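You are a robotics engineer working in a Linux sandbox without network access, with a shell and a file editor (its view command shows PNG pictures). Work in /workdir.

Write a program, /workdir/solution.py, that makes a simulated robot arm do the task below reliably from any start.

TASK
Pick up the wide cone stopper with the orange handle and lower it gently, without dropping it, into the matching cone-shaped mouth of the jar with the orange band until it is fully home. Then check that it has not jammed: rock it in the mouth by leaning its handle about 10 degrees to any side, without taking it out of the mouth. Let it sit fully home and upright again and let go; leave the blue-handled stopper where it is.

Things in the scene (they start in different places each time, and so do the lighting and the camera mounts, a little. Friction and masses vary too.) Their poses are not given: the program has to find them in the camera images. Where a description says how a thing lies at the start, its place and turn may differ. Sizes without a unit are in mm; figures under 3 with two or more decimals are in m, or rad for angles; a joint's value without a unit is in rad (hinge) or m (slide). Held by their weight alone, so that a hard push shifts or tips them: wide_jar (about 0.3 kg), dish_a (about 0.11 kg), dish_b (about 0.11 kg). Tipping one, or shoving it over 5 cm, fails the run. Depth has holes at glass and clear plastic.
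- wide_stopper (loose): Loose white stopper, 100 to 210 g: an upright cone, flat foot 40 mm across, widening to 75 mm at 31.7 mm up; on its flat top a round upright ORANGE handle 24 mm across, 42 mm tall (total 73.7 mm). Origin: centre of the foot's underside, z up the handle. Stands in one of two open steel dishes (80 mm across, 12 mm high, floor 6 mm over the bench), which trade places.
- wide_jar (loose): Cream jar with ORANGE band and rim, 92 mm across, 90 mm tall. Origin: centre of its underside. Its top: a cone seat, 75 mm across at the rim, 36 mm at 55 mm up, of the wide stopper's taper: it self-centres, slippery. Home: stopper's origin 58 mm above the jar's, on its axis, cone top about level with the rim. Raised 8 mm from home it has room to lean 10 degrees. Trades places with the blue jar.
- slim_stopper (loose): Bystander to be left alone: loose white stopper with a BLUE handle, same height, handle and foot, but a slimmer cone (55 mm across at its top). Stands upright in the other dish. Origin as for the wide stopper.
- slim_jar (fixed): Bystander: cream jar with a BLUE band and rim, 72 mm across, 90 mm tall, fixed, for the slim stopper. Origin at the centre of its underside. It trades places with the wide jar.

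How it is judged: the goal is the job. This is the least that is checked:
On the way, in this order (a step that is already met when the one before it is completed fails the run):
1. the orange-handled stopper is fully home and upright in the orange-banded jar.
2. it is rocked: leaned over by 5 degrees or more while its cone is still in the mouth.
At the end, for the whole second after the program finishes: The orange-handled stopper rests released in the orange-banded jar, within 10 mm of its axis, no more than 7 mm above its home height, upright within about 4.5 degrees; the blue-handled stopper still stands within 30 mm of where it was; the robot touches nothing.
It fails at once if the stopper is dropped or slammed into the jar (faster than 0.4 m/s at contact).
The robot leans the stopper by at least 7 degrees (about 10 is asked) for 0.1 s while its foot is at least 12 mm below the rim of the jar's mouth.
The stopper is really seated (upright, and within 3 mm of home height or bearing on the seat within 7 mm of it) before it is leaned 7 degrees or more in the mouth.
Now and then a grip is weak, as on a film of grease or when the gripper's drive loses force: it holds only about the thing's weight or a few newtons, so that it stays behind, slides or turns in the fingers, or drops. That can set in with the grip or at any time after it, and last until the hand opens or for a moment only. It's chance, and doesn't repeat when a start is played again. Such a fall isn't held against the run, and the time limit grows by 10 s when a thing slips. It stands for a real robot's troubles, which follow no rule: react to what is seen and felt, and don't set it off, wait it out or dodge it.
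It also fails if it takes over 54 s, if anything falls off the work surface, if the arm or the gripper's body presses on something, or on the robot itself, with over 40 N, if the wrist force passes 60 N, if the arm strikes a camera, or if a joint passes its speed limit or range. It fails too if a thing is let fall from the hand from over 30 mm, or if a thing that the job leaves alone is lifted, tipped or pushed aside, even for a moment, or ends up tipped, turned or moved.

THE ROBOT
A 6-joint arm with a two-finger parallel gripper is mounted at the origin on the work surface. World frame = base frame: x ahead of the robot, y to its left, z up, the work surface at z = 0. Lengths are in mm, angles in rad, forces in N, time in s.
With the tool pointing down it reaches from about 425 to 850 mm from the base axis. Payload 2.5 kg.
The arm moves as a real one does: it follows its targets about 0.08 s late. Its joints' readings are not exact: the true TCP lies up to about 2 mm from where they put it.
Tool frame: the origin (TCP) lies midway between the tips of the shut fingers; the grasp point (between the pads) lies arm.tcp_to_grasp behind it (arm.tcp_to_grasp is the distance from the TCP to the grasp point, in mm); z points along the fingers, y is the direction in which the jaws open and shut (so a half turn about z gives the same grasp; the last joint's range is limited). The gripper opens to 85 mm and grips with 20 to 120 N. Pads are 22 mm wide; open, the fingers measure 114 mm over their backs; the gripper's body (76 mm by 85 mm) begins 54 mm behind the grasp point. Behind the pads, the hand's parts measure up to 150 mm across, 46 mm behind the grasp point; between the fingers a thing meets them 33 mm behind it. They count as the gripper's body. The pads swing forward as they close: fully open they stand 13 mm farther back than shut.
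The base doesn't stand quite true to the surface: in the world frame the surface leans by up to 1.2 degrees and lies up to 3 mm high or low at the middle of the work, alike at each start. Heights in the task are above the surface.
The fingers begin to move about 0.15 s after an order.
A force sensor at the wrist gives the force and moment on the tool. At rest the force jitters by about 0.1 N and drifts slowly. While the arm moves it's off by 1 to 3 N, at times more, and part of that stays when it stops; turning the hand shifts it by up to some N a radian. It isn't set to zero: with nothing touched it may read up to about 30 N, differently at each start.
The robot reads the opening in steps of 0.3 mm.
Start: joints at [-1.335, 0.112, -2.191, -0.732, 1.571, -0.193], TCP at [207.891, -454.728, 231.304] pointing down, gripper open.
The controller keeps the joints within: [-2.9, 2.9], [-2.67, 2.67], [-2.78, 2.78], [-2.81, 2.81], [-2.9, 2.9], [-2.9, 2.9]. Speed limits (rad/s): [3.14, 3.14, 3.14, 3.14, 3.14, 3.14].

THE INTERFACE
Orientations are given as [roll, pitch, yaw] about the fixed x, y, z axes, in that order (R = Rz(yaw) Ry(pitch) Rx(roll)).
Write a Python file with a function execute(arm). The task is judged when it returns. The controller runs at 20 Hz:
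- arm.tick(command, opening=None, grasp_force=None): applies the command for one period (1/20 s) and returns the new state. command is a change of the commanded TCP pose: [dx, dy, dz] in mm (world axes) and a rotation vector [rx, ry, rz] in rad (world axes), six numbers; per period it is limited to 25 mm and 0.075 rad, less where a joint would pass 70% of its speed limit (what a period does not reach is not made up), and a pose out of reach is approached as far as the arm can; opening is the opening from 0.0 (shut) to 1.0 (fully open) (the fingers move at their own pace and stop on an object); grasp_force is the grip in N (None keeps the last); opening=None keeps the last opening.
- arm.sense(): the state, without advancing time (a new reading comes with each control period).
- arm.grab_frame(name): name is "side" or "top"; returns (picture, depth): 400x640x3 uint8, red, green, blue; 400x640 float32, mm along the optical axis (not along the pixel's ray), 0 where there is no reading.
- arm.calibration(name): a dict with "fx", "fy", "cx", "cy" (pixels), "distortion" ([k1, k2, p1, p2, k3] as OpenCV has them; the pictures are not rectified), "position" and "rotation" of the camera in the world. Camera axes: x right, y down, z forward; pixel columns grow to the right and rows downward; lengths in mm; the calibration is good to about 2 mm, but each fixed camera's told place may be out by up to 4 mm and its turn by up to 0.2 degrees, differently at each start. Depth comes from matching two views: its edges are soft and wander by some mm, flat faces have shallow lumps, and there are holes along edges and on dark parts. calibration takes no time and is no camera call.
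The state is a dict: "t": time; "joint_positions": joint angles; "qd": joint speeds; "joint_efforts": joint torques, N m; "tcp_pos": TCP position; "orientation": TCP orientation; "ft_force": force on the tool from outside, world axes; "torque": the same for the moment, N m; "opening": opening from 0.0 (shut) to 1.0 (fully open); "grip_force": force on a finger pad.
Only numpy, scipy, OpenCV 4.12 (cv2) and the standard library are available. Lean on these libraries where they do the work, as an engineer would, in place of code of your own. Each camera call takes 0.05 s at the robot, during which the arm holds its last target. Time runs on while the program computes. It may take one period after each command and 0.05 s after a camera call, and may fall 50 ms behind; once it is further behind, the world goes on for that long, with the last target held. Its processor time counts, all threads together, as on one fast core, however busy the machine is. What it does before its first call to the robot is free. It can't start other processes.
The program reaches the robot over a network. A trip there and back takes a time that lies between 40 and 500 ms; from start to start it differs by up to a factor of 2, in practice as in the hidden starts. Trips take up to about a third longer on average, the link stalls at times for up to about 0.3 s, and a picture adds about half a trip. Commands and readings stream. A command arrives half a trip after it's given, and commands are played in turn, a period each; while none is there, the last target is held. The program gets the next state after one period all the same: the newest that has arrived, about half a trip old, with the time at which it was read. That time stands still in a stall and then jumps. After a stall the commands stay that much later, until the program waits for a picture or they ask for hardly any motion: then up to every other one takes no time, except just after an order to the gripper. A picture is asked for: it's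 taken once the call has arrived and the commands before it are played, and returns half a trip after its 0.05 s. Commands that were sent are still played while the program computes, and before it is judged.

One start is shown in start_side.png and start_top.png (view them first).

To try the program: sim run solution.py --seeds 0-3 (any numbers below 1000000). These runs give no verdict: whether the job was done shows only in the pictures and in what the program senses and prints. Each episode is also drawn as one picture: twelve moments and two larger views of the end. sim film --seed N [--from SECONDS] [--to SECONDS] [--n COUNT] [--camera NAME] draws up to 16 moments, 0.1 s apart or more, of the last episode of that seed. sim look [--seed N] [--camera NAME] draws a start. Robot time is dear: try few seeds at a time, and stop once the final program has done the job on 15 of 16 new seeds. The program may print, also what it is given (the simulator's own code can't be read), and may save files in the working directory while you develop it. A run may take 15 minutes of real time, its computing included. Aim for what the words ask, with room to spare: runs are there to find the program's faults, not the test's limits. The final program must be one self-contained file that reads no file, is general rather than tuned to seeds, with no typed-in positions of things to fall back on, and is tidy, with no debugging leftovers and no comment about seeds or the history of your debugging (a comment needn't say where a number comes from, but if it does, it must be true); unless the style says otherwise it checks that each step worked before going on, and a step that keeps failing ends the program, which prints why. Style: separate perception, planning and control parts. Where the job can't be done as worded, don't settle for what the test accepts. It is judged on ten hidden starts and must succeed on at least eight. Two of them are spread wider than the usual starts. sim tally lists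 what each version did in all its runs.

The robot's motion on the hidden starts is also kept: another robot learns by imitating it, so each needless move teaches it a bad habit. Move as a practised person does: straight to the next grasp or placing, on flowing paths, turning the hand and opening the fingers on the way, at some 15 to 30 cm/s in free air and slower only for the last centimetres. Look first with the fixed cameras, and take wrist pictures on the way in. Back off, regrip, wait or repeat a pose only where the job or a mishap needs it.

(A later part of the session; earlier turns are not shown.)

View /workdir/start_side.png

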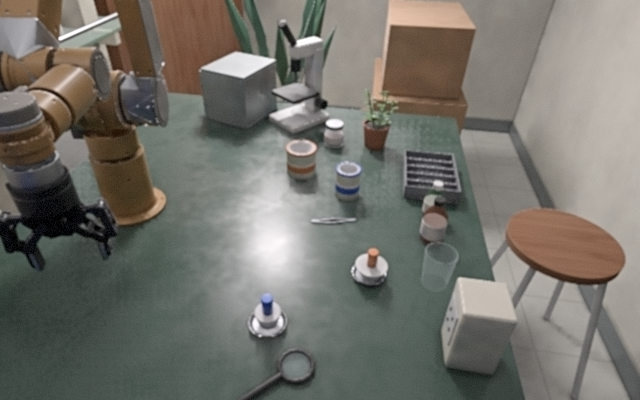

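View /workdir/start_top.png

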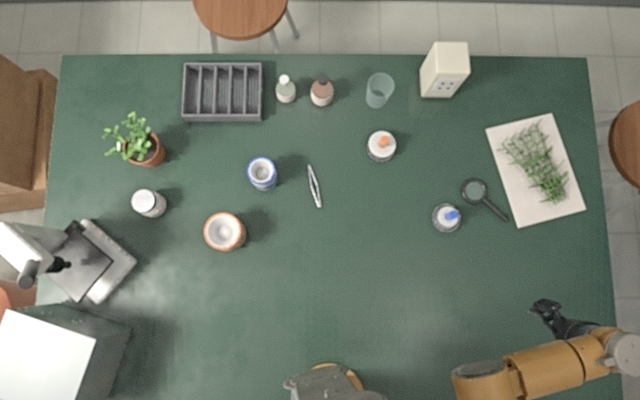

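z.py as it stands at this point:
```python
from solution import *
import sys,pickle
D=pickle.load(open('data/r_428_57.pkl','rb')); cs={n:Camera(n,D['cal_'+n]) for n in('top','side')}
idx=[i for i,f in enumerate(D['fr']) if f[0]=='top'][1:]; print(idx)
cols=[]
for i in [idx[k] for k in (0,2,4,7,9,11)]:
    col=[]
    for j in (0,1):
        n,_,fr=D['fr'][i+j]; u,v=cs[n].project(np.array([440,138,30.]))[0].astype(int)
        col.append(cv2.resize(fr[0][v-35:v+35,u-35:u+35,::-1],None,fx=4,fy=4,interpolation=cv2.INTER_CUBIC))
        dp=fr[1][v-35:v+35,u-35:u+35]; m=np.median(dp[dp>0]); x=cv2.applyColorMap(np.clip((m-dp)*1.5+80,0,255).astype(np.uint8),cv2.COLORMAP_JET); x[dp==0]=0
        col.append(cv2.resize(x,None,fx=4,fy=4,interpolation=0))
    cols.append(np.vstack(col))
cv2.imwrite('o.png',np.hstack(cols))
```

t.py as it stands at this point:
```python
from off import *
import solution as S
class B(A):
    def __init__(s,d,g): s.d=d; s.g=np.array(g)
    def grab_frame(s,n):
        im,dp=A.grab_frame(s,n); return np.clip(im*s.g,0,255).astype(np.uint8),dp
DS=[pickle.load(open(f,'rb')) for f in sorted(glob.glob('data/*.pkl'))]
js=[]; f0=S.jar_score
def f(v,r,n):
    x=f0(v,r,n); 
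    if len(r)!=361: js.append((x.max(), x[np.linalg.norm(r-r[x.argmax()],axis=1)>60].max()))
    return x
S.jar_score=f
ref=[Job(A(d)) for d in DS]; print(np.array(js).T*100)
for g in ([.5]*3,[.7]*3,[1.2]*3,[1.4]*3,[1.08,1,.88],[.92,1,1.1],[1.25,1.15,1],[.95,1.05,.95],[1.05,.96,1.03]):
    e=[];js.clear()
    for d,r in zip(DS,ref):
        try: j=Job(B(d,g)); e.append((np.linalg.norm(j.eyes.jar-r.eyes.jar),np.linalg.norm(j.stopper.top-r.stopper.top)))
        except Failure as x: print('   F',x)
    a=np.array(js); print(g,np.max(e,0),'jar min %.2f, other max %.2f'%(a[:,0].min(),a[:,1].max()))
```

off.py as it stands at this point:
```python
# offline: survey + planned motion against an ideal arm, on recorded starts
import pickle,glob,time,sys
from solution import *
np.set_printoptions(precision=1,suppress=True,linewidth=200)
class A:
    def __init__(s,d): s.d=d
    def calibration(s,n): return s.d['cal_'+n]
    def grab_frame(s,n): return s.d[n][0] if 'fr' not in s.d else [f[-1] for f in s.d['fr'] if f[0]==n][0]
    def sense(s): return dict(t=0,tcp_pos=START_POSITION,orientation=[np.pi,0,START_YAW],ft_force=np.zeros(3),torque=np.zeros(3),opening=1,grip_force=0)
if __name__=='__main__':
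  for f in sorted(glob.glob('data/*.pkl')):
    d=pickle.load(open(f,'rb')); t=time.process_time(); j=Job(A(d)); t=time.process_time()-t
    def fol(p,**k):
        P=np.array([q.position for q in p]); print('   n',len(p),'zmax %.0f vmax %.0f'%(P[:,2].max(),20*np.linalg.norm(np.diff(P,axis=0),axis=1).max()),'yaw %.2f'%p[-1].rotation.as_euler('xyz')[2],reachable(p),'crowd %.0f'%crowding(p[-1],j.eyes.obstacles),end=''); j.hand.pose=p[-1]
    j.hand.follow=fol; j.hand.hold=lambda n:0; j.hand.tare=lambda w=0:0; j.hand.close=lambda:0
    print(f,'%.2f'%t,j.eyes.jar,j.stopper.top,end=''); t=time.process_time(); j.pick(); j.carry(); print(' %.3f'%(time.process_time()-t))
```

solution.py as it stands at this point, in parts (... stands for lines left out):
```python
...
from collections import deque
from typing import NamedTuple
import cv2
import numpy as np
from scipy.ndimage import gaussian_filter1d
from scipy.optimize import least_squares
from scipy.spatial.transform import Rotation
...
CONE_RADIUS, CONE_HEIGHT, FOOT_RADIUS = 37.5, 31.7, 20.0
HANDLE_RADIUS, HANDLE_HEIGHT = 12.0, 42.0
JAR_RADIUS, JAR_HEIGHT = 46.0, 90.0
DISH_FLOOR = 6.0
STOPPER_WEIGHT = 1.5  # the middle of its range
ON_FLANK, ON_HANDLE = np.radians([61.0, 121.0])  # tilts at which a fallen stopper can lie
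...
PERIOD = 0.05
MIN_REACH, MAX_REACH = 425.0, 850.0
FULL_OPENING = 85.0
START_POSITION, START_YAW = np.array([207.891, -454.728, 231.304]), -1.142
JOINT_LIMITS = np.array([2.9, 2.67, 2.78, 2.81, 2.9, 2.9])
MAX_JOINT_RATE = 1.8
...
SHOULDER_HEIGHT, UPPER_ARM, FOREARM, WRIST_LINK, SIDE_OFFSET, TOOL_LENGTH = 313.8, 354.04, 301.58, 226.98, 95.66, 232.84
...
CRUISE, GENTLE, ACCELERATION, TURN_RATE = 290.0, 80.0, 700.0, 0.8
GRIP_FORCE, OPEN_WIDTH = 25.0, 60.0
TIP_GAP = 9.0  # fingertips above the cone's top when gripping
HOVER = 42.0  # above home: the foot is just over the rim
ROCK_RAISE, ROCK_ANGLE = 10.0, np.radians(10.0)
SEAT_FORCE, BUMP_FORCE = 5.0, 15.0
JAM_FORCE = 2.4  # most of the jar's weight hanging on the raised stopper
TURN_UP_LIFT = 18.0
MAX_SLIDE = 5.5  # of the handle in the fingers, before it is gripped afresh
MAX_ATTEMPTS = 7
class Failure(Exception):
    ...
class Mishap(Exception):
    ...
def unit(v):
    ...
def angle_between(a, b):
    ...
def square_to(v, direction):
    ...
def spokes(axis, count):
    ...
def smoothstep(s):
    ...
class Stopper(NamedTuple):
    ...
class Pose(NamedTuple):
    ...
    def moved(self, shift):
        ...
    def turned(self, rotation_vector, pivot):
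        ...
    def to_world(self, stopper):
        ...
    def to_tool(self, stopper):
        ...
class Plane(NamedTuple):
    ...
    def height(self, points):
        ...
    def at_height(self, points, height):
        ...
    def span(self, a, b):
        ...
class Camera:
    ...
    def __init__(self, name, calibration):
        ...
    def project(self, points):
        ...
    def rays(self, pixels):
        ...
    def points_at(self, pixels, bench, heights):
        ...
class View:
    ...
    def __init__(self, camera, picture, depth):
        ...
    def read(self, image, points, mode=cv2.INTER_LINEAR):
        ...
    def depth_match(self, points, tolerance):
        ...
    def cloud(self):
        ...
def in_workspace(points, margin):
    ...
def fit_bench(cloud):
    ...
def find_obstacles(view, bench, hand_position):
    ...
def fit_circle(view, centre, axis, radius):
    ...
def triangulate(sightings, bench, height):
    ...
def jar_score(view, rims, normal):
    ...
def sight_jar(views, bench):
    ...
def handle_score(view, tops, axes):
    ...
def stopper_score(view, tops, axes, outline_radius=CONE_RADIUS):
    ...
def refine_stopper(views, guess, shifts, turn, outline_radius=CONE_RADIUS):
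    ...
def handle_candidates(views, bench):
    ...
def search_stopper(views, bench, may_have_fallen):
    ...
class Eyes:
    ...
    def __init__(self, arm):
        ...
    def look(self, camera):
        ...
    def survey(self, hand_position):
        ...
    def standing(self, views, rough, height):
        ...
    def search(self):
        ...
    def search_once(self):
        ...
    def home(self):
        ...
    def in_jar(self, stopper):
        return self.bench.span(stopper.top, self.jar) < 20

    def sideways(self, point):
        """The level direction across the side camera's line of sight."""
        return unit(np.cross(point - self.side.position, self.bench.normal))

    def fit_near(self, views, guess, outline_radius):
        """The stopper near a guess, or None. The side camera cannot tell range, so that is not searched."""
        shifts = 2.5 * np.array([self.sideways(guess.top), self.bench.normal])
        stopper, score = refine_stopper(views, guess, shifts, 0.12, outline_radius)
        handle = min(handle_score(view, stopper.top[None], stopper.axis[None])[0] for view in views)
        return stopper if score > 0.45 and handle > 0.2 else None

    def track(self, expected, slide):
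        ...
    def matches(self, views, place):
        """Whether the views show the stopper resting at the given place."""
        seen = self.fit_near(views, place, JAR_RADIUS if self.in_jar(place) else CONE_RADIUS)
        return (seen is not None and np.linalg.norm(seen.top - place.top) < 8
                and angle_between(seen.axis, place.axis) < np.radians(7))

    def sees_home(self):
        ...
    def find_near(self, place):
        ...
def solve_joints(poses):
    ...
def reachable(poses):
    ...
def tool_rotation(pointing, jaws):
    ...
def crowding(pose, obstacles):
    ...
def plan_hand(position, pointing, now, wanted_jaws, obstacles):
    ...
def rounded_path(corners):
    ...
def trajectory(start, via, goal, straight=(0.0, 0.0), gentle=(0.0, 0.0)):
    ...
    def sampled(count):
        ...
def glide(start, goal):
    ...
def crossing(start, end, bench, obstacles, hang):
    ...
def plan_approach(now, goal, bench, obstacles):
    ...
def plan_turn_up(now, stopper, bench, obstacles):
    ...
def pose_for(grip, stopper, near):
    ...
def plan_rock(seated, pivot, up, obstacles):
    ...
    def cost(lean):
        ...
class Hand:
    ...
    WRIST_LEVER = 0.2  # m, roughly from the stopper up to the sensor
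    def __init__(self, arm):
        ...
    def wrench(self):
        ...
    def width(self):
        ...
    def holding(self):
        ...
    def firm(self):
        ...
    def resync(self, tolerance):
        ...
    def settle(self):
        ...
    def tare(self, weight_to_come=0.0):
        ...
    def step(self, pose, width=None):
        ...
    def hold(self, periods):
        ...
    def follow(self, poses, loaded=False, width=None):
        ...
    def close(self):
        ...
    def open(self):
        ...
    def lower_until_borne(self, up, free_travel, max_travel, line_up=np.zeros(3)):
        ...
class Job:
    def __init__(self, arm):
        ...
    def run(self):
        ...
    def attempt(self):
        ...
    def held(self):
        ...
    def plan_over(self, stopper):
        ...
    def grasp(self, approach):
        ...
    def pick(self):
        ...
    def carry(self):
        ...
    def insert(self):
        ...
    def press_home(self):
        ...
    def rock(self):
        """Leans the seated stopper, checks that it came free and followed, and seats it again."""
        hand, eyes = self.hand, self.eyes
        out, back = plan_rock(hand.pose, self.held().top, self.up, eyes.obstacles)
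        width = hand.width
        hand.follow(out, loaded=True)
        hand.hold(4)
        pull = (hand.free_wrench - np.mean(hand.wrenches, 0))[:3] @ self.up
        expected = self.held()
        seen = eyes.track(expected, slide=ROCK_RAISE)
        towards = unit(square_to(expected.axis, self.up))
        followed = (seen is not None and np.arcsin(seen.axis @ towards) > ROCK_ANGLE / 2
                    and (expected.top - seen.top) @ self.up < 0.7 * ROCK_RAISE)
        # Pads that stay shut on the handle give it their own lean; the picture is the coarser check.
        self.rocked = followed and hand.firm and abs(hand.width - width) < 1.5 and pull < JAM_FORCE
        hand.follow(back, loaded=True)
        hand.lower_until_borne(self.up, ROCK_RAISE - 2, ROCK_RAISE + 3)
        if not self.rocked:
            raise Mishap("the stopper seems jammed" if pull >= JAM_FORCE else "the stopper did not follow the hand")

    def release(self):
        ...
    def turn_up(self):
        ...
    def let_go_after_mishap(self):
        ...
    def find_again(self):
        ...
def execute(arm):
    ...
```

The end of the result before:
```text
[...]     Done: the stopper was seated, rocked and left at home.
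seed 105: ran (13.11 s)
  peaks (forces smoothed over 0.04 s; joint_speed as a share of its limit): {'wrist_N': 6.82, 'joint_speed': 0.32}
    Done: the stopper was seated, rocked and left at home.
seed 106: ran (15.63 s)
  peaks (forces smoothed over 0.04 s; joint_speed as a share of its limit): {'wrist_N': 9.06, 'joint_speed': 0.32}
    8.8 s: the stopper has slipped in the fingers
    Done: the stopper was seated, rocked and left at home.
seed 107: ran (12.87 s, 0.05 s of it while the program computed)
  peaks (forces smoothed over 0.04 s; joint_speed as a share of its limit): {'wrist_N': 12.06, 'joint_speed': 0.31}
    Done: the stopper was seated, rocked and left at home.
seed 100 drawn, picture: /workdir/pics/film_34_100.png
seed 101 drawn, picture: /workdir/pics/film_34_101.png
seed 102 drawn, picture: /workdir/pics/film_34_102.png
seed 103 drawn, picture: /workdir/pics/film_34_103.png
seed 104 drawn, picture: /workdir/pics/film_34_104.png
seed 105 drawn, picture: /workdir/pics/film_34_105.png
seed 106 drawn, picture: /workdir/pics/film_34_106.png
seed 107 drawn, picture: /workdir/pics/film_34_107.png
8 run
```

```bash
cd /workdir; sim run solution.py --seeds 108-115 | grep -v -e printed -e drawn; python3 - <<'E'
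import cv2,glob,numpy as np
ims=[]
for s in range(100,116):
    f=sorted(glob.glob(f'pics/film_*_{s}.png'))[-1]; im=cv2.imread(f)[675:,600:][90:400,120:500]; im=cv2.resize(im,None,fx=1.3,fy=1.3,interpolation=cv2.INTER_CUBIC)
    cv2.putText(im,str(s),(5,25),0,.8,(0,255,255),2); ims.append(im)
cv2.imwrite('o.png',np.vstack([np.hstack(ims[i:i+4]) for i in range(0,16,4)]))
E
sim film --seed 104 --from 7 --to 12 --n 16; sim tally | tail -15
```

View /workdir/o.png

```text
seed 108: ran (12.27 s)
  peaks (forces smoothed over 0.04 s; joint_speed as a share of its limit): {'wrist_N': 7.64, 'joint_speed': 0.32}
    Done: the stopper was seated, rocked and left at home.
seed 109: ran (13.29 s)
  peaks (forces smoothed over 0.04 s; joint_speed as a share of its limit): {'wrist_N': 8.35, 'joint_speed': 0.26}
    Done: the stopper was seated, rocked and left at home.
seed 110: ran (13.06 s, 0.1 s of it while the program computed)
  peaks (forces smoothed over 0.04 s; joint_speed as a share of its limit): {'wrist_N': 8.49, 'joint_speed': 0.3}
    Done: the stopper was seated, rocked and left at home.
seed 111: ran (13.77 s, 0.05 s of it while the program computed)
  peaks (forces smoothed over 0.04 s; joint_speed as a share of its limit): {'wrist_N': 6.7, 'joint_speed': 0.28}
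    Done: the stopper was seated, rocked and left at home.
seed 112: ran (12.02 s)
  peaks (forces smoothed over 0.04 s; joint_speed as a share of its limit): {'wrist_N': 8.28, 'joint_speed': 0.35}
    Done: the stopper was seated, rocked and left at home.
seed 113: ran (25.97 s)
  peaks (forces smoothed over 0.04 s; joint_speed as a share of its limit): {'wrist_N': 9.38, 'joint_speed': 0.29}
    7.9 s: the stopper has slipped in the fingers
    12.6 s: the stopper did not follow the hand
    14.3 s: the stopper slides in the fingers
    18.8 s: the stopper did not follow the hand
    Done: the stopper was seated, rocked and left at home.
seed 114: ran (12.67 s)
  peaks (forces smoothed over 0.04 s; joint_speed as a share of its limit): {'wrist_N': 7.6, 'joint_speed': 0.31}
    Done: the stopper was seated, rocked and left at home.
seed 115: ran (12.63 s)
  peaks (forces smoothed over 0.04 s; joint_speed as a share of its limit): {'wrist_N': 7.79, 'joint_speed': 0.4}
    Done: the stopper was seated, rocked and left at home.
8 run
picture: /workdir/pics/part_3_104.png
version 1, probe.py: 4 runs, on seeds 0-3; peak wrist force 0 N, highest fall 0 mm, largest shift of a thing to be left alone 0 mm
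version 2, exp.py: 2 runs, on seeds 4-5; peak wrist force 10 N, highest fall 0 mm, largest shift of a thing to be left alone 0 mm
version 3, dev.py: 6 runs, on seeds 6-11; peak wrist force 10 N, highest fall 0 mm, largest shift of a thing to be left alone 0 mm
version 4, dev.py: 7 runs, on seeds 7,12-17; peak wrist force 11 N, highest fall 1 mm, largest shift of a thing to be left alone 0 mm
version 5, dev_drop.py: 1 runs, on seeds 18; peak wrist force 50 N, highest fall 95 mm, largest shift of a thing to be left alone 0 mm
version 6, dev_lie.py: 2 runs, on seeds 19-20; peak wrist force 17 N, highest fall 0 mm, largest shift of a thing to be left alone 26 mm
version 7, dev_drop.py: 4 runs, on seeds 21-24; peak wrist force 12 N, highest fall 94 mm, largest shift of a thing to be left alone 9 mm
version 8, solution.py as it stands: 16 runs, on seeds 100-115; peak wrist force 13 N, highest fall 1 mm, largest shift of a thing to be left alone 0 mm
```

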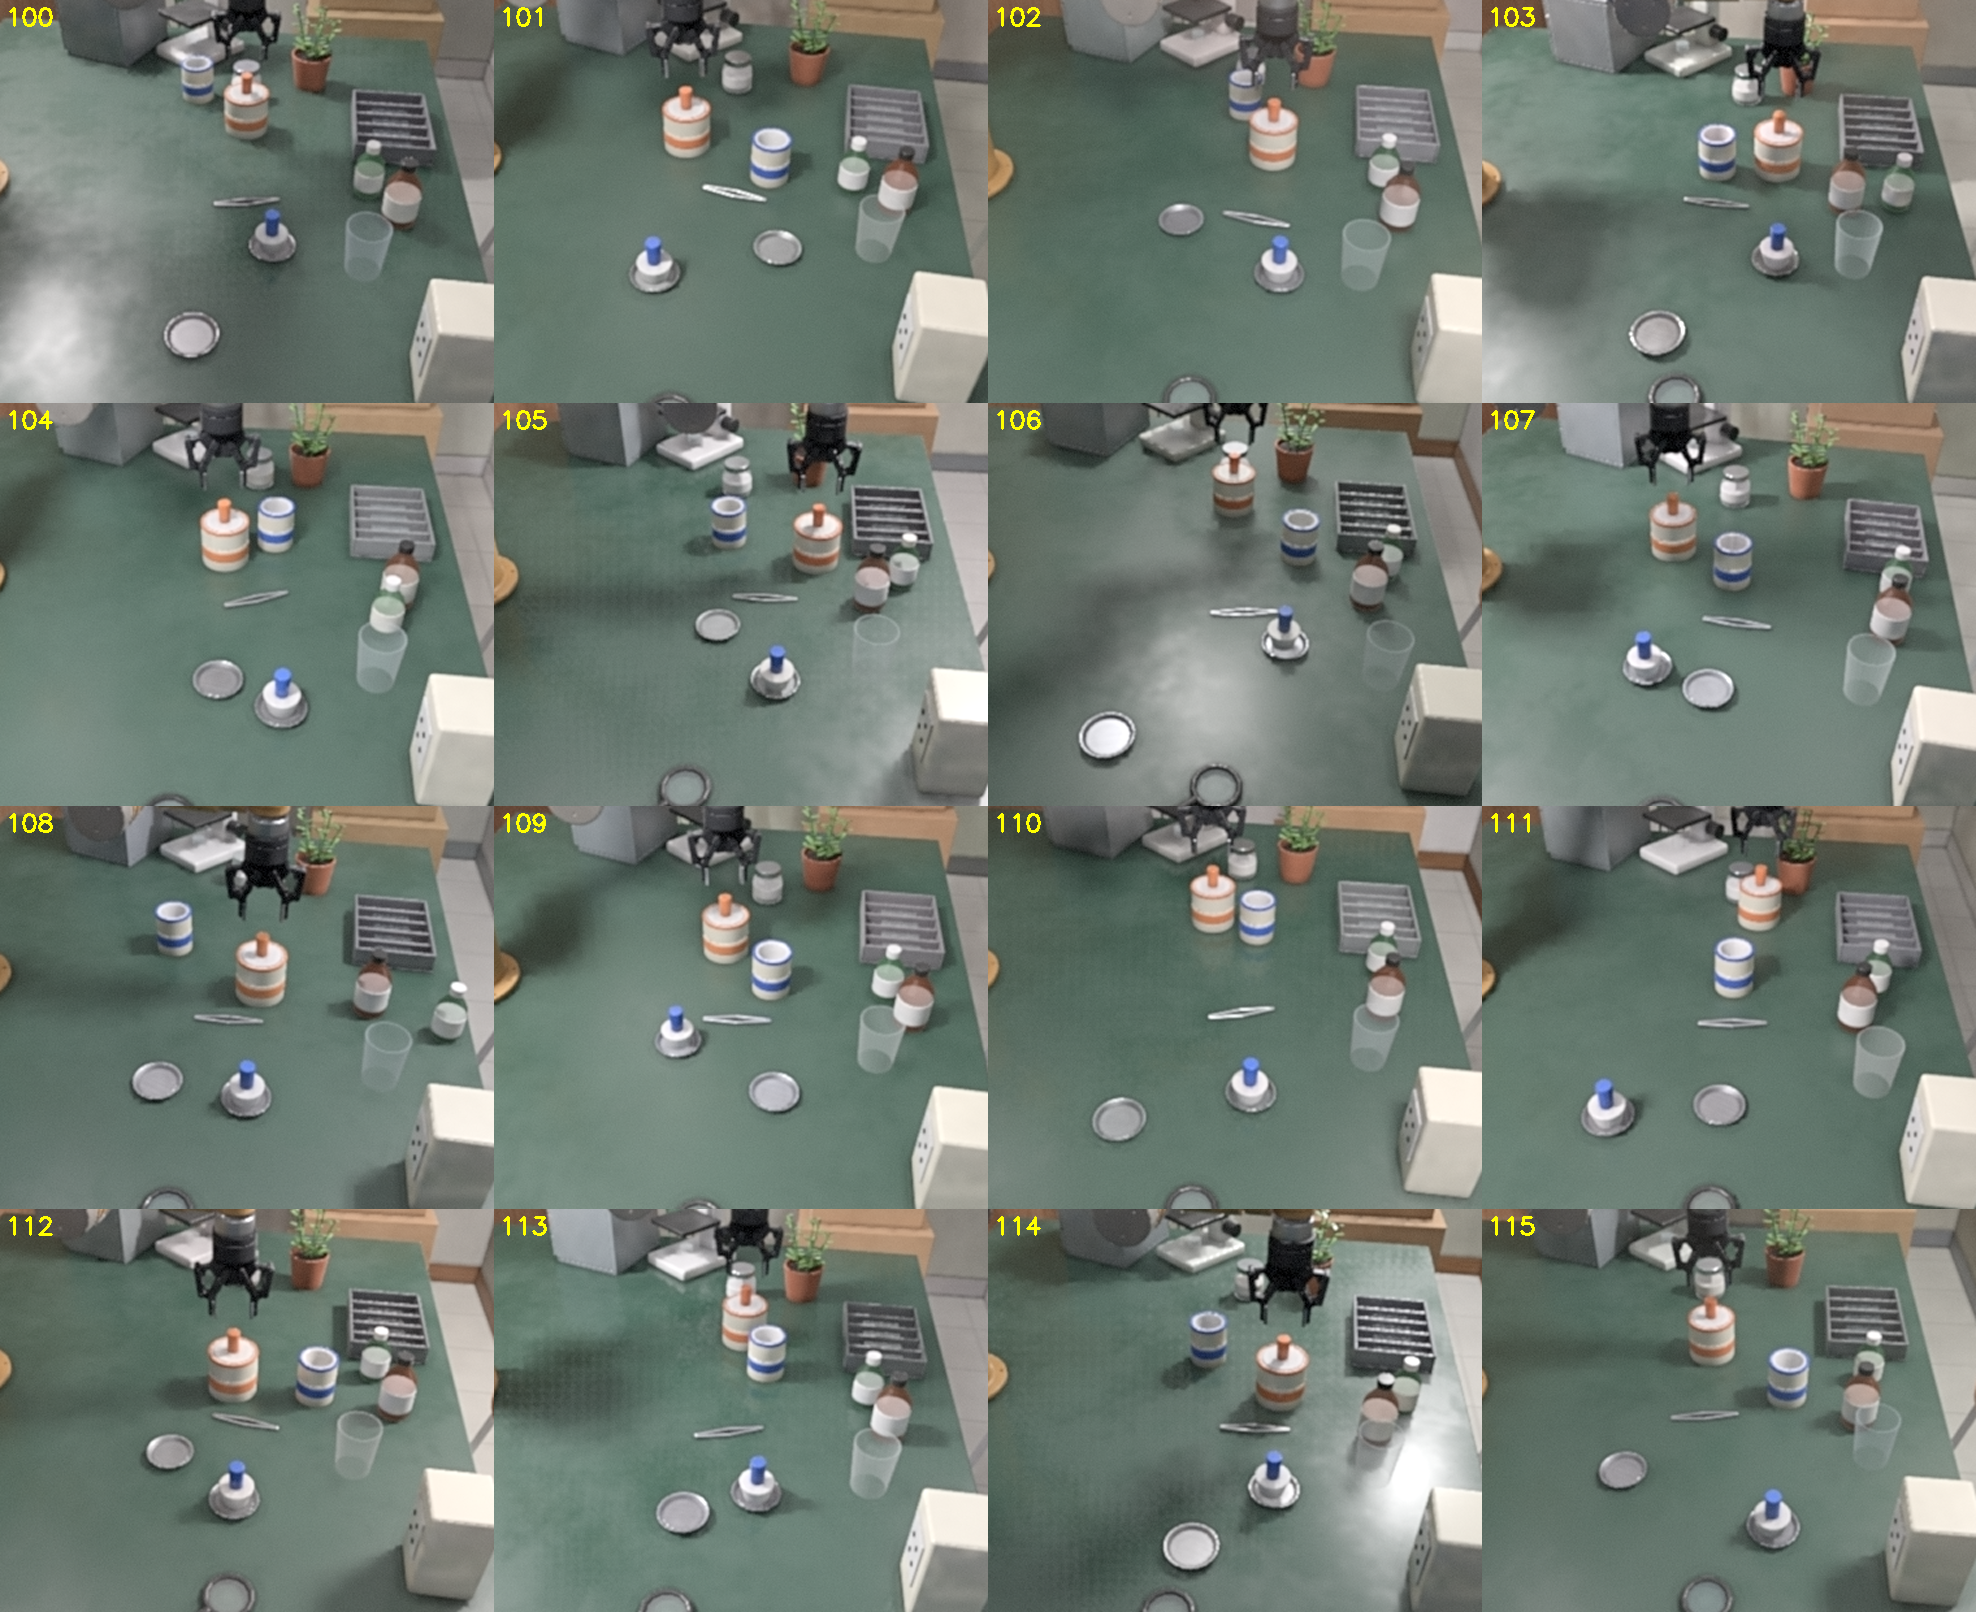

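```bash
cd /workdir; cat solution.py harness.txt > dev.py; sim run dev.py --seeds 113,106 | grep -v drawn
```

```text
seed 113: ran (23.6 s)
  peaks (forces smoothed over 0.04 s; joint_speed as a share of its limit): {'wrist_N': 9.38, 'joint_speed': 0.29}
  printed:
     jar [541.4 275.4  91.5] stopper [ 506.4 -240.2   30.2]
      near insert 37.5 0.65 ('h 0.87', array([-1. , -0.1,  1.7]), array([ 1.4, -9.4]))
    7.9 s: the stopper has slipped in the fingers
     8.2 let_go_after_mishap tcp-jar z 9.8 
      near find_again 46.0 0.66 ('h 0.78', array([ 3.2,  0.3, -0.5]), array([-0.4,  0.9]))
     8.2 find_again tcp-jar z 9.8 Stopper(top=array([541.4, 275.4,  91.5]), axis=array([-0., -0.,  1.]))
      near rock 37.5 0.60 ('h 0.79', array([ 4.1,  0.4, -0.6]), array([3.1, 1.8]))
    12.6 s: the stopper did not follow the hand
     12.8 let_go_after_mishap tcp-jar z 7.0 
      near find_again 46.0 0.65 ('h 0.77', array([ 3.4,  0.4, -1.4]), array([-1.8,  2.9]))
     12.8 find_again tcp-jar z 7.0 Stopper(top=array([541.4, 275.4,  91.5]), axis=array([-0., -0.,  1.]))
      near rock 37.5 0.60 ('h 0.79', array([ 2.8,  0.3, -1.3]), array([4.3, 3. ]))
    16.9 s: the stopper did not follow the hand
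     17.2 let_go_after_mishap tcp-jar z 7.0 
      near find_again 46.0 0.63 ('h 0.76', array([ 5. ,  0.5, -0.5]), array([-3. ,  2.3]))
     17.2 find_again tcp-jar z 7.0 Stopper(top=array([541.4, 275.4,  91.5]), axis=array([-0., -0.,  1.]))
      near rock 37.5 0.61 ('h 0.80', array([ 2.5,  0.3, -0.4]), array([6.6, 1.3]))
     21.3 rock tcp-jar z 6.7 
     22.2 release tcp-jar z 66.7 
      near release 46.0 0.68 ('h 0.75', array([ 4.1,  0.4, -1.1]), array([-2.1,  1.5]))
    Done: the stopper was seated, rocked and left at home.
    /workdir/data/r_506_240.pkl
seed 106: ran (13.25 s)
  peaks (forces smoothed over 0.04 s; joint_speed as a share of its limit): {'wrist_N': 7.98, 'joint_speed': 0.32}
  printed:
     jar [526.7 328.7  89.9] stopper [ 414.1 -337.2   29.3]
      near insert 37.5 0.67 ('h 0.75', array([ 0.6,  0.1, -0.9]), array([2.1, 1.8]))
     8.0 insert tcp-jar z 9.1 
      near rock 37.5 0.58 ('h 0.70', array([ 0.8,  0.1, -0.5]), array([12.3,  1. ]))
     10.9 rock tcp-jar z 9.1 
     11.8 release tcp-jar z 69.1 
      near release 46.0 0.69 ('h 0.68', array([ 2.8,  0.3, -0.6]), array([ 1.8, -0.2]))
    Done: the stopper was seated, rocked and left at home.
    /workdir/data/r_414_337.pkl
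2 run
```

```bash
cd /workdir; cat > z.py <<'E'
from solution import *
import sys,pickle
rows=[]
D=pickle.load(open(sys.argv[1],'rb')); c=Camera('side',D['cal_side']); c.position=D['side']; n=D['b'][0]
u,v=c.project(D['jar'])[0].astype(int); cols=[]
for i,e,tag in D['tr']:
    if tag not in('insert','rock'): continue
    im=cv2.resize(D['fr'][i][2][0][v-35:v+20,u-25:u+25,::-1],None,fx=8,fy=8,interpolation=cv2.INTER_CUBIC)
    e=Stopper(*e); im2=im.copy()
    for P in list(e.top+spokes(e.axis,40)*37.5)+list(e.top+np.outer(np.arange(0,43,6),e.axis)):
        p=(c.project(P)[0]-[u-25,v-35]+.5)*8; cv2.circle(im2,tuple(p.astype(int)),2,(0,255,0),-1)
    cols.append(np.vstack([im,im2]))
cv2.imwrite('o.png',np.hstack(cols))
E
python3 z.py data/r_506_240.pkl
```

View /workdir/o.png

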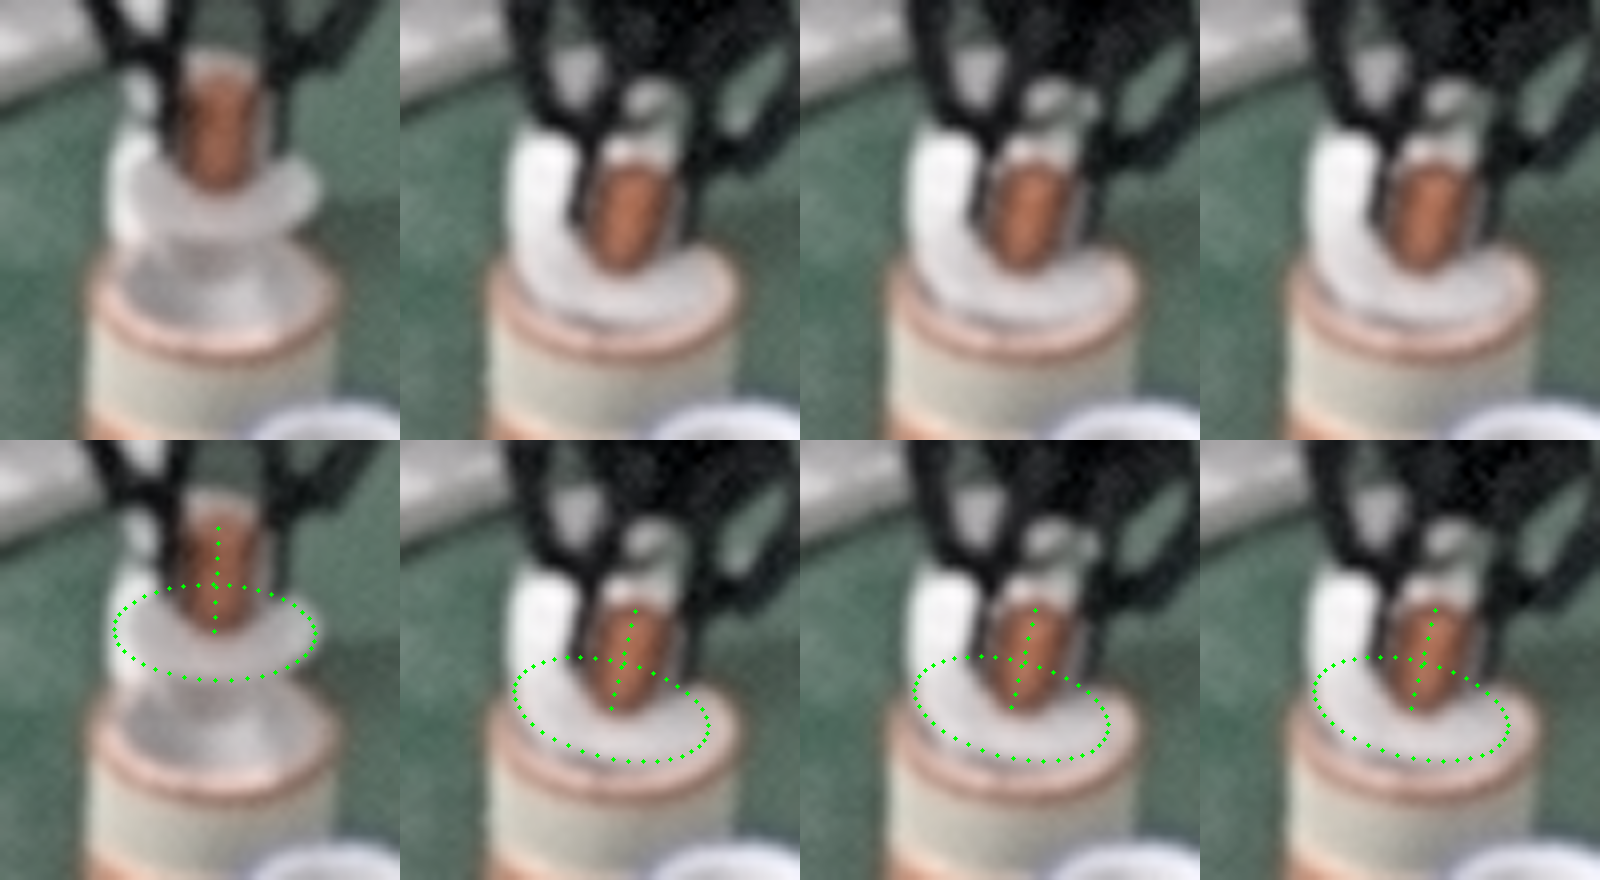

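```bash
cd /workdir; cat > t.py <<'E'
from solution import *
import pickle,glob
np.set_printoptions(precision=1,suppress=True,linewidth=220)
def skew(view,st):
    across=unit(np.cross(st.axis,view.camera.position-st.top))
    along,off=np.arange(4.,37,4),np.arange(-18.,19,1.5)
    o=view.read(view.orange,st.top+along[:,None,None]*st.axis+off[:,None]*across)
    o=np.maximum(o-0.4*o.max(1,keepdims=True),0)+1e-6
    return np.degrees(np.arctan(np.polyfit(along,o@off/o.sum(1),1)[0]))
R={k:[] for k in('gain0','g10','g15','g25','skI','skR','skR0','dzR')}
for f in sorted(glob.glob('data/r_*')):
    D=pickle.load(open(f,'rb')); c=Camera('side',D['cal_side']); c.position=D['side']; n=D['b'][0]; jar=D['jar']
    side=unit(np.cross(jar-c.position,n)); sh=2.5*np.array([side,n])
    for i,e,tag in D['tr']:
        if tag not in('insert','rock'): continue
        V=View(c,*D['fr'][i][2]); e=Stopper(*e)
        s0,a=refine_stopper([V],e,sh,0.); s1,b=refine_stopper([V],e,sh,.12)
        if tag=='insert':
            R['gain0'].append(100*(b-a)); R['skI'].append(skew(V,s0))
            for d in(10,15,25):
              for sg in(1,-1):
                e2=Stopper(e.top,Rotation.from_rotvec(side*sg*np.radians(d)).apply(e.axis)); R['g%d'%d].append(100*(refine_stopper([V],e2,sh,.12)[1]-refine_stopper([V],e2,sh,0.)[1]))
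        else:
            R['skR'].append(skew(V,s0)); R['skR0'].append(skew(V,Stopper(s0.top,n))); R['dzR'].append((s0.top-e.top)@n)
for k,v in R.items(): print(k,np.array(v))
E
python3 t.py
```

```text
gain0 [-0.   0.2  0.4  0.5  0.3  0.8  2.7  0.2  0.5  0.8  0.1  0.5  0.9  0.1  0.1 -0.   0.3  0.  -0.1 -0.1]
g10 [ 4.7  4.1  3.9  3.9  5.7  6.3  6.4  2.6  4.3  3.4  2.3  7.  -0.   6.7  4.4  5.1  1.9  8.2  2.3  4.2  5.3  3.3  4.4  4.   5.5  4.6  3.3  4.6  3.4  3.4  3.4  8.4  5.3  2.8  5.8  5.1  4.   1.7  2.9  6.6]
g15 [ 6.6  6.5  7.2  8.1  9.7 12.   9.5  6.2  8.5  8.3  5.7 10.4  1.2  6.9  8.7 10.2  3.5 12.5  5.3  5.3  9.5  8.4  7.8  8.8  8.4  9.5  5.2  7.5  6.2  5.2  8.1 12.2  8.9  6.1  9.6  9.5  8.3  5.   6.3  9.6]
g25 [ 6.1 13.8 12.4 16.5  9.3 18.5  9.8 10.7 11.9 14.2  7.2 16.5  6.5 13.4  9.6 18.5  6.8 15.3  5.2 10.4  6.5 14.2  8.  15.1 11.1 16.7 10.  23.2 11.3 19.  12.  21.7  3.2 13.5  6.8 17.6  2.9 12.7  7.3 17.6]
skI [ 0.   1.9  3.8  1.1 -0.9  2.3 -1.   0.7 -0.2  0.9 -0.4  2.7 -5.3 -0.4 -0.6 -2.2  0.1 -0.1 -0.7 -0. ]
skR [ 1.5  2.5  3.2  4.5 -2.2  1.8  0.4  0.7  0.8 -1.3  2.3  1.1 -0.5  0.9 -6.2  0.8  1.2 -4.8  1.4  3.9  2.1  1.8]
skR0 [  6.4   3.8  10.4  11.4  -3.5   6.3   6.7   7.1   6.8  -6.4   8.8  -6.3   7.2  -6.6 -11.   -3.2   6.2 -10.2   6.8   5.3   2.9   7.5]
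dzR [ 0.4 -0.7  0.2 -0.9  0.2  0.5 -0.3 -0.5 -0.2  0.6 -0.8 -0.7 -2.7 -1.2 -1.3 -1.5  1.4  0.8 -1.6 -0.1  1.1  0.6]
```

```bash
cd /workdir; python3 - <<'E'
s=open('solution.py').read()
def rep(a,b):
    global s
    assert s.count(a)==1,(s.count(a),a); s=s.replace(a,b)
def between(a,b,new):
    global s
    i=s.index(a); j=s.index(b,i); s=s[:i]+new+s[j:]
between('    def fit_near','        return (seen is not None and np.linalg.norm','''    def fit_near(self, views, guess, turn, outline_radius=CONE_RADIUS):
        """The stopper near a guess, or None, and its score. Range from the side camera is not searched."""
        shifts = 2.5 * np.array([self.sideways(guess.top), self.bench.normal])
        stopper, score = refine_stopper(views, guess, shifts, turn, outline_radius)
        handle = min(handle_score(view, stopper.top[None], stopper.axis[None])[0] for view in views)
        return (stopper, score) if score > 0.45 and handle > 0.2 else (None, 0.0)

    def track(self, expected, slide):
        """The held stopper as the side camera sees it, up to `slide` below the expected pose; or None.

        Pale things behind it blur its outline, so it counts as turned only if that fits clearly better.
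        """
        view = self.look(self.side)
        tops = expected.top - np.outer(np.arange(-4.0, slide + 1, 2.0), expected.axis)
        best = stopper_score(view, tops, np.tile(expected.axis, (len(tops), 1))).argmax()
        guess = Stopper(tops[best], expected.axis)
        (straight, straight_score), (turned, turned_score) = (self.fit_near([view], guess, t) for t in (0.0, 0.15))
        return turned if turned_score > straight_score + 0.045 else straight

    def matches(self, views, place):
        """Whether the views show the stopper resting at the given place."""
        seen = self.fit_near(views, place, 0.12, JAR_RADIUS if self.in_jar(place) else CONE_RADIUS)[0]
''')
rep("< 0.7 * ROCK_RAISE)","< ROCK_RAISE / 2)")
rep("slide=ROCK_RAISE)","slide=ROCK_RAISE + 4)")
open('solution.py','w').write(s)
h=open('harness.txt').read()
i=h.index("_wrap(Eyes,'fit_near'"); j=h.index('def _sv')
h=h[:i]+'''_wrap(Eyes,'track',lambda s,r,e,*a,**k:print('  track',_T[0],None if r is None else (r.top-e.top,np.degrees(r.axis-e.axis))) or _D.setdefault('tr',[]).append((len(_D['fr'])-1,tuple(e),_T[0])))
'''+h[j:]
open('harness.txt','w').write(h)
E
cat > t.py <<'E'
from off import *
I=[];Rk=[];N=[]
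for f in sorted(glob.glob('data/r_*')):
    D=pickle.load(open(f,'rb')); E=Job(A(D)).eyes; n=E.bench.normal; last=None
    def tr(i,e,sl):
        E.look=lambda c:View(E.side,*D['fr'][i][2]); s=E.track(e,sl)
        return (np.nan,np.nan) if s is None else ((s.top-e.top)@n,np.degrees(angle_between(s.axis,e.axis)))
    for i,e,tag in D['tr']:
        e=Stopper(*e)
        if tag=='insert': I.append(tr(i,e,33))
        if tag=='rock': Rk.append(tr(i,e,14)); last=e
        if tag=='release' and last: N.append(tr(i,last,14))
for k,v in(('hover',I),('leaned',Rk),('really at home, expected leaned',N)): print(k);print(np.array(v).T)
E
python3 t.py
```

```text
hover
[[-1.5 -0.4  0.1  1.3 -0.1 -0.3  0.8 -0.5 -1.3  0.1  0.3 -0.2  1.1 -4.1  0.4 -1.1 -1.9 -0.2 -0.1 -0.7]
 [ 0.   0.   0.   0.   0.   0.   0.   0.   0.   0.   0.   0.   0.   0.   0.   0.   0.   0.   0.   0. ]]
leaned
[[ 0.4 -0.7  0.2 -0.9  0.1  0.4 -0.3 -0.5 -0.2  0.6 -0.8 -0.7 -2.7 -1.3 -1.3 -1.5  1.4  0.8 -1.6 -0.1  1.   0.7]
 [ 0.   0.   0.   0.   0.   0.   0.   0.   0.   0.   0.   0.   0.   0.   0.   0.   0.   0.   0.   0.   0.   0. ]]
really at home, expected leaned
[[ -4.5  -4.4  -9.8  -6.8  -9.4  -4.2  -8.1  -1.6  -7.4  -7.1  -9.1  -8.9  -6.5  -9.3  -7.9  -9.1  -5.1 -10.3  -9.4  -8.8]
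 [ 20.4  29.2  15.8  22.7  14.8  16.5  17.4  21.8  19.7  16.5  21.3  20.2  23.1  13.    0.   14.5  28.4  15.9  15.7  15. ]]
```

```bash
cd /workdir; python3 - <<'E'
s=open('solution.py').read()
i=s.index("        towards = unit("); j=s.index("                    and (expected.top - seen.top)")
s=s[:i]+"        followed = (seen is not None and angle_between(seen.axis, expected.axis) < ROCK_ANGLE / 2\n"+s[j:]
open('solution.py','w').write(s)
E
sim run solution.py --seeds 113,200-215 | grep -v -e printed -e drawn | sed 's/  peaks.*limit): //' ; python3 - <<'E'
import cv2,glob,numpy as np
ims=[]
for s in range(200,216):
    f=sorted(glob.glob(f'pics/film_*_{s}.png'))[-1]; im=cv2.imread(f)[675:,600:][90:400,120:500]; im=cv2.resize(im,None,fx=1.3,fy=1.3,interpolation=cv2.INTER_CUBIC)
    cv2.putText(im,str(s),(5,25),0,.8,(0,255,255),2); ims.append(im)
cv2.imwrite('o.png',np.vstack([np.hstack(ims[i:i+4]) for i in range(0,16,4)]))
E
sim tally | tail -2; python3 -m pyflakes solution.py
```

View /workdir/o.png

```text
seed 113: ran (13.22 s)
{'wrist_N': 7.37, 'joint_speed': 0.29}
    Done: the stopper was seated, rocked and left at home.
seed 200: ran (12.32 s)
{'wrist_N': 7.29, 'joint_speed': 0.36}
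    Done: the stopper was seated, rocked and left at home.
seed 201: ran (13.21 s)
{'wrist_N': 12.99, 'joint_speed': 0.29}
    Done: the stopper was seated, rocked and left at home.
seed 202: ran (13.18 s)
{'wrist_N': 11.36, 'joint_speed': 0.3}
    Done: the stopper was seated, rocked and left at home.
seed 203: ran (14.06 s, 0.08 s of it while the program computed)
{'wrist_N': 11.48, 'joint_speed': 0.25}
    Done: the stopper was seated, rocked and left at home.
seed 204: ran (13.02 s)
{'wrist_N': 7.53, 'joint_speed': 0.26}
    Done: the stopper was seated, rocked and left at home.
seed 205: ran (12.62 s, 0.07 s of it while the program computed)
{'wrist_N': 9.97, 'joint_speed': 0.27}
    Done: the stopper was seated, rocked and left at home.
seed 206: ran (13.38 s, 0.06 s of it while the program computed)
{'wrist_N': 6.82, 'joint_speed': 0.3}
    Done: the stopper was seated, rocked and left at home.
seed 207: ran (12.91 s, 0.06 s of it while the program computed)
{'wrist_N': 8.61, 'joint_speed': 0.3}
    Done: the stopper was seated, rocked and left at home.
seed 208: ran (13.25 s)
{'wrist_N': 5.35, 'joint_speed': 0.32}
    Done: the stopper was seated, rocked and left at home.
seed 209: ran (13.43 s)
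{'wrist_N': 8.16, 'joint_speed': 0.26}
    Done: the stopper was seated, rocked and left at home.
seed 210: ran (15.73 s)
{'wrist_N': 8.57, 'joint_speed': 0.33}
    8.7 s: the stopper has slipped in the fingers
    Done: the stopper was seated, rocked and left at home.
seed 211: ran (13.49 s)
{'wrist_N': 7.15, 'joint_speed': 0.32}
    Done: the stopper was seated, rocked and left at home.
seed 212: ran (12.02 s)
{'wrist_N': 8.03, 'joint_speed': 0.28}
    Done: the stopper was seated, rocked and left at home.
seed 213: ran (12.97 s)
{'wrist_N': 3.52, 'joint_speed': 0.31}
    Done: the stopper was seated, rocked and left at home.
seed 214: ran (16.57 s)
{'wrist_N': 8.09, 'joint_speed': 0.3}
    3.9 s: the stopper slipped out of the fingers
    Done: the stopper was seated, rocked and left at home.
seed 215: ran (13.52 s)
{'wrist_N': 9.01, 'joint_speed': 0.26}
    Done: the stopper was seated, rocked and left at home.
17 run
version 9, dev.py: 2 runs, on seeds 106,113; peak wrist force 9 N, highest fall 1 mm, largest shift of a thing to be left alone 0 mm
version 10, solution.py as it stands: 17 runs, on seeds 113,200-215; peak wrist force 13 N, highest fall 0 mm, largest shift of a thing to be left alone 0 mm
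```

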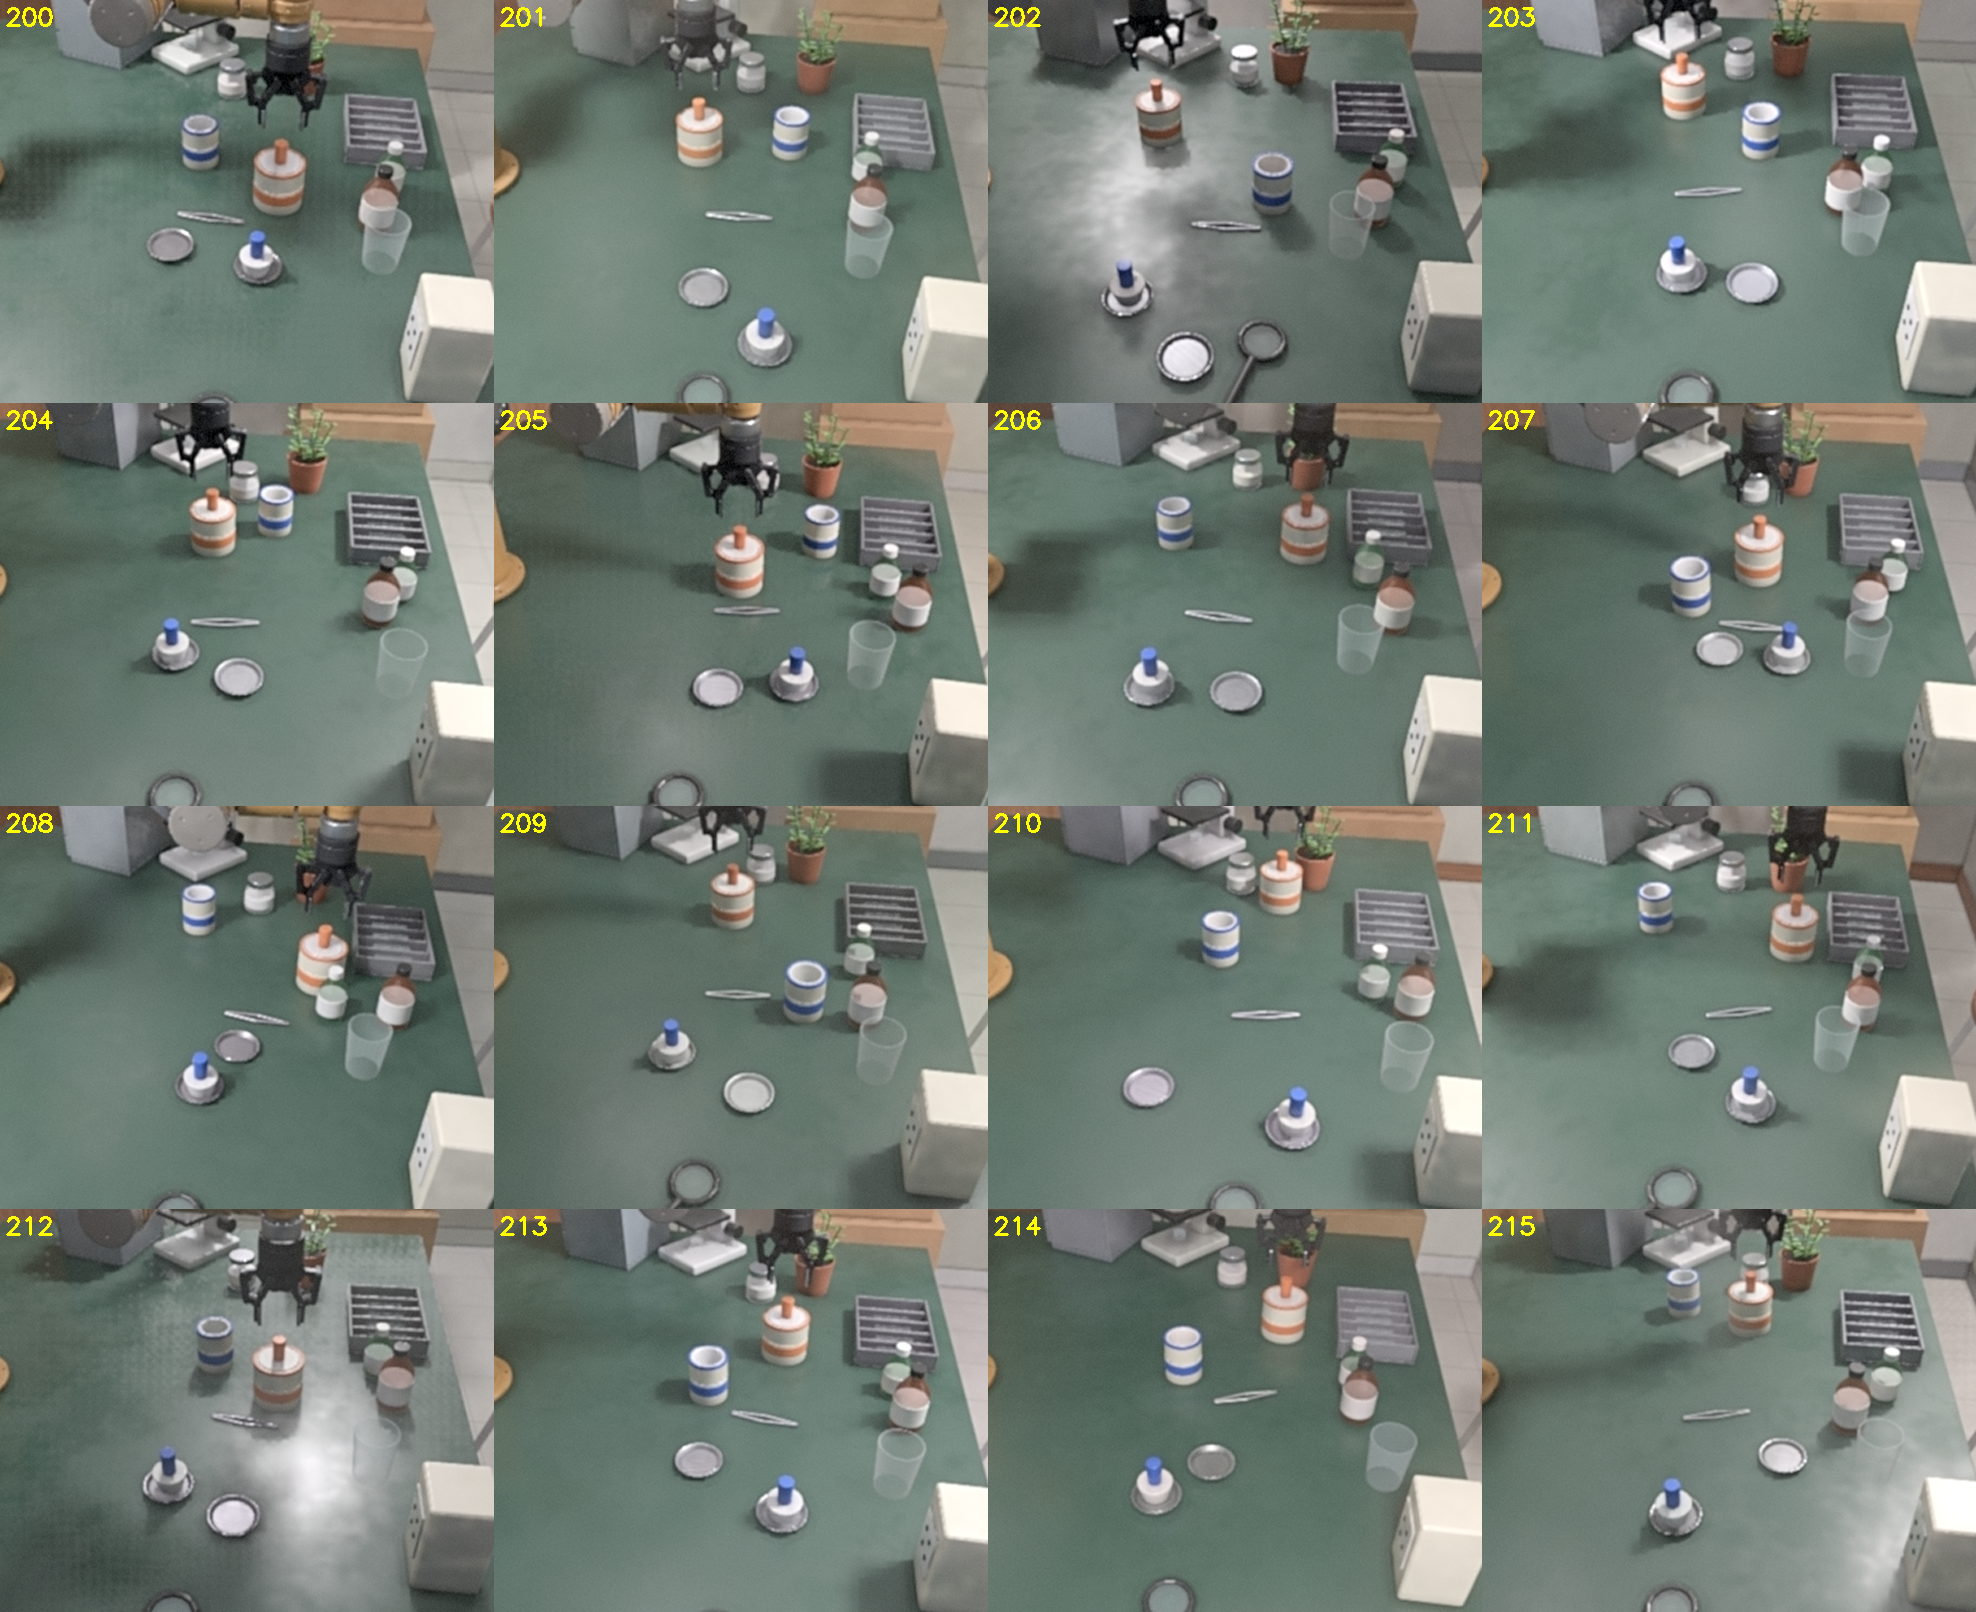

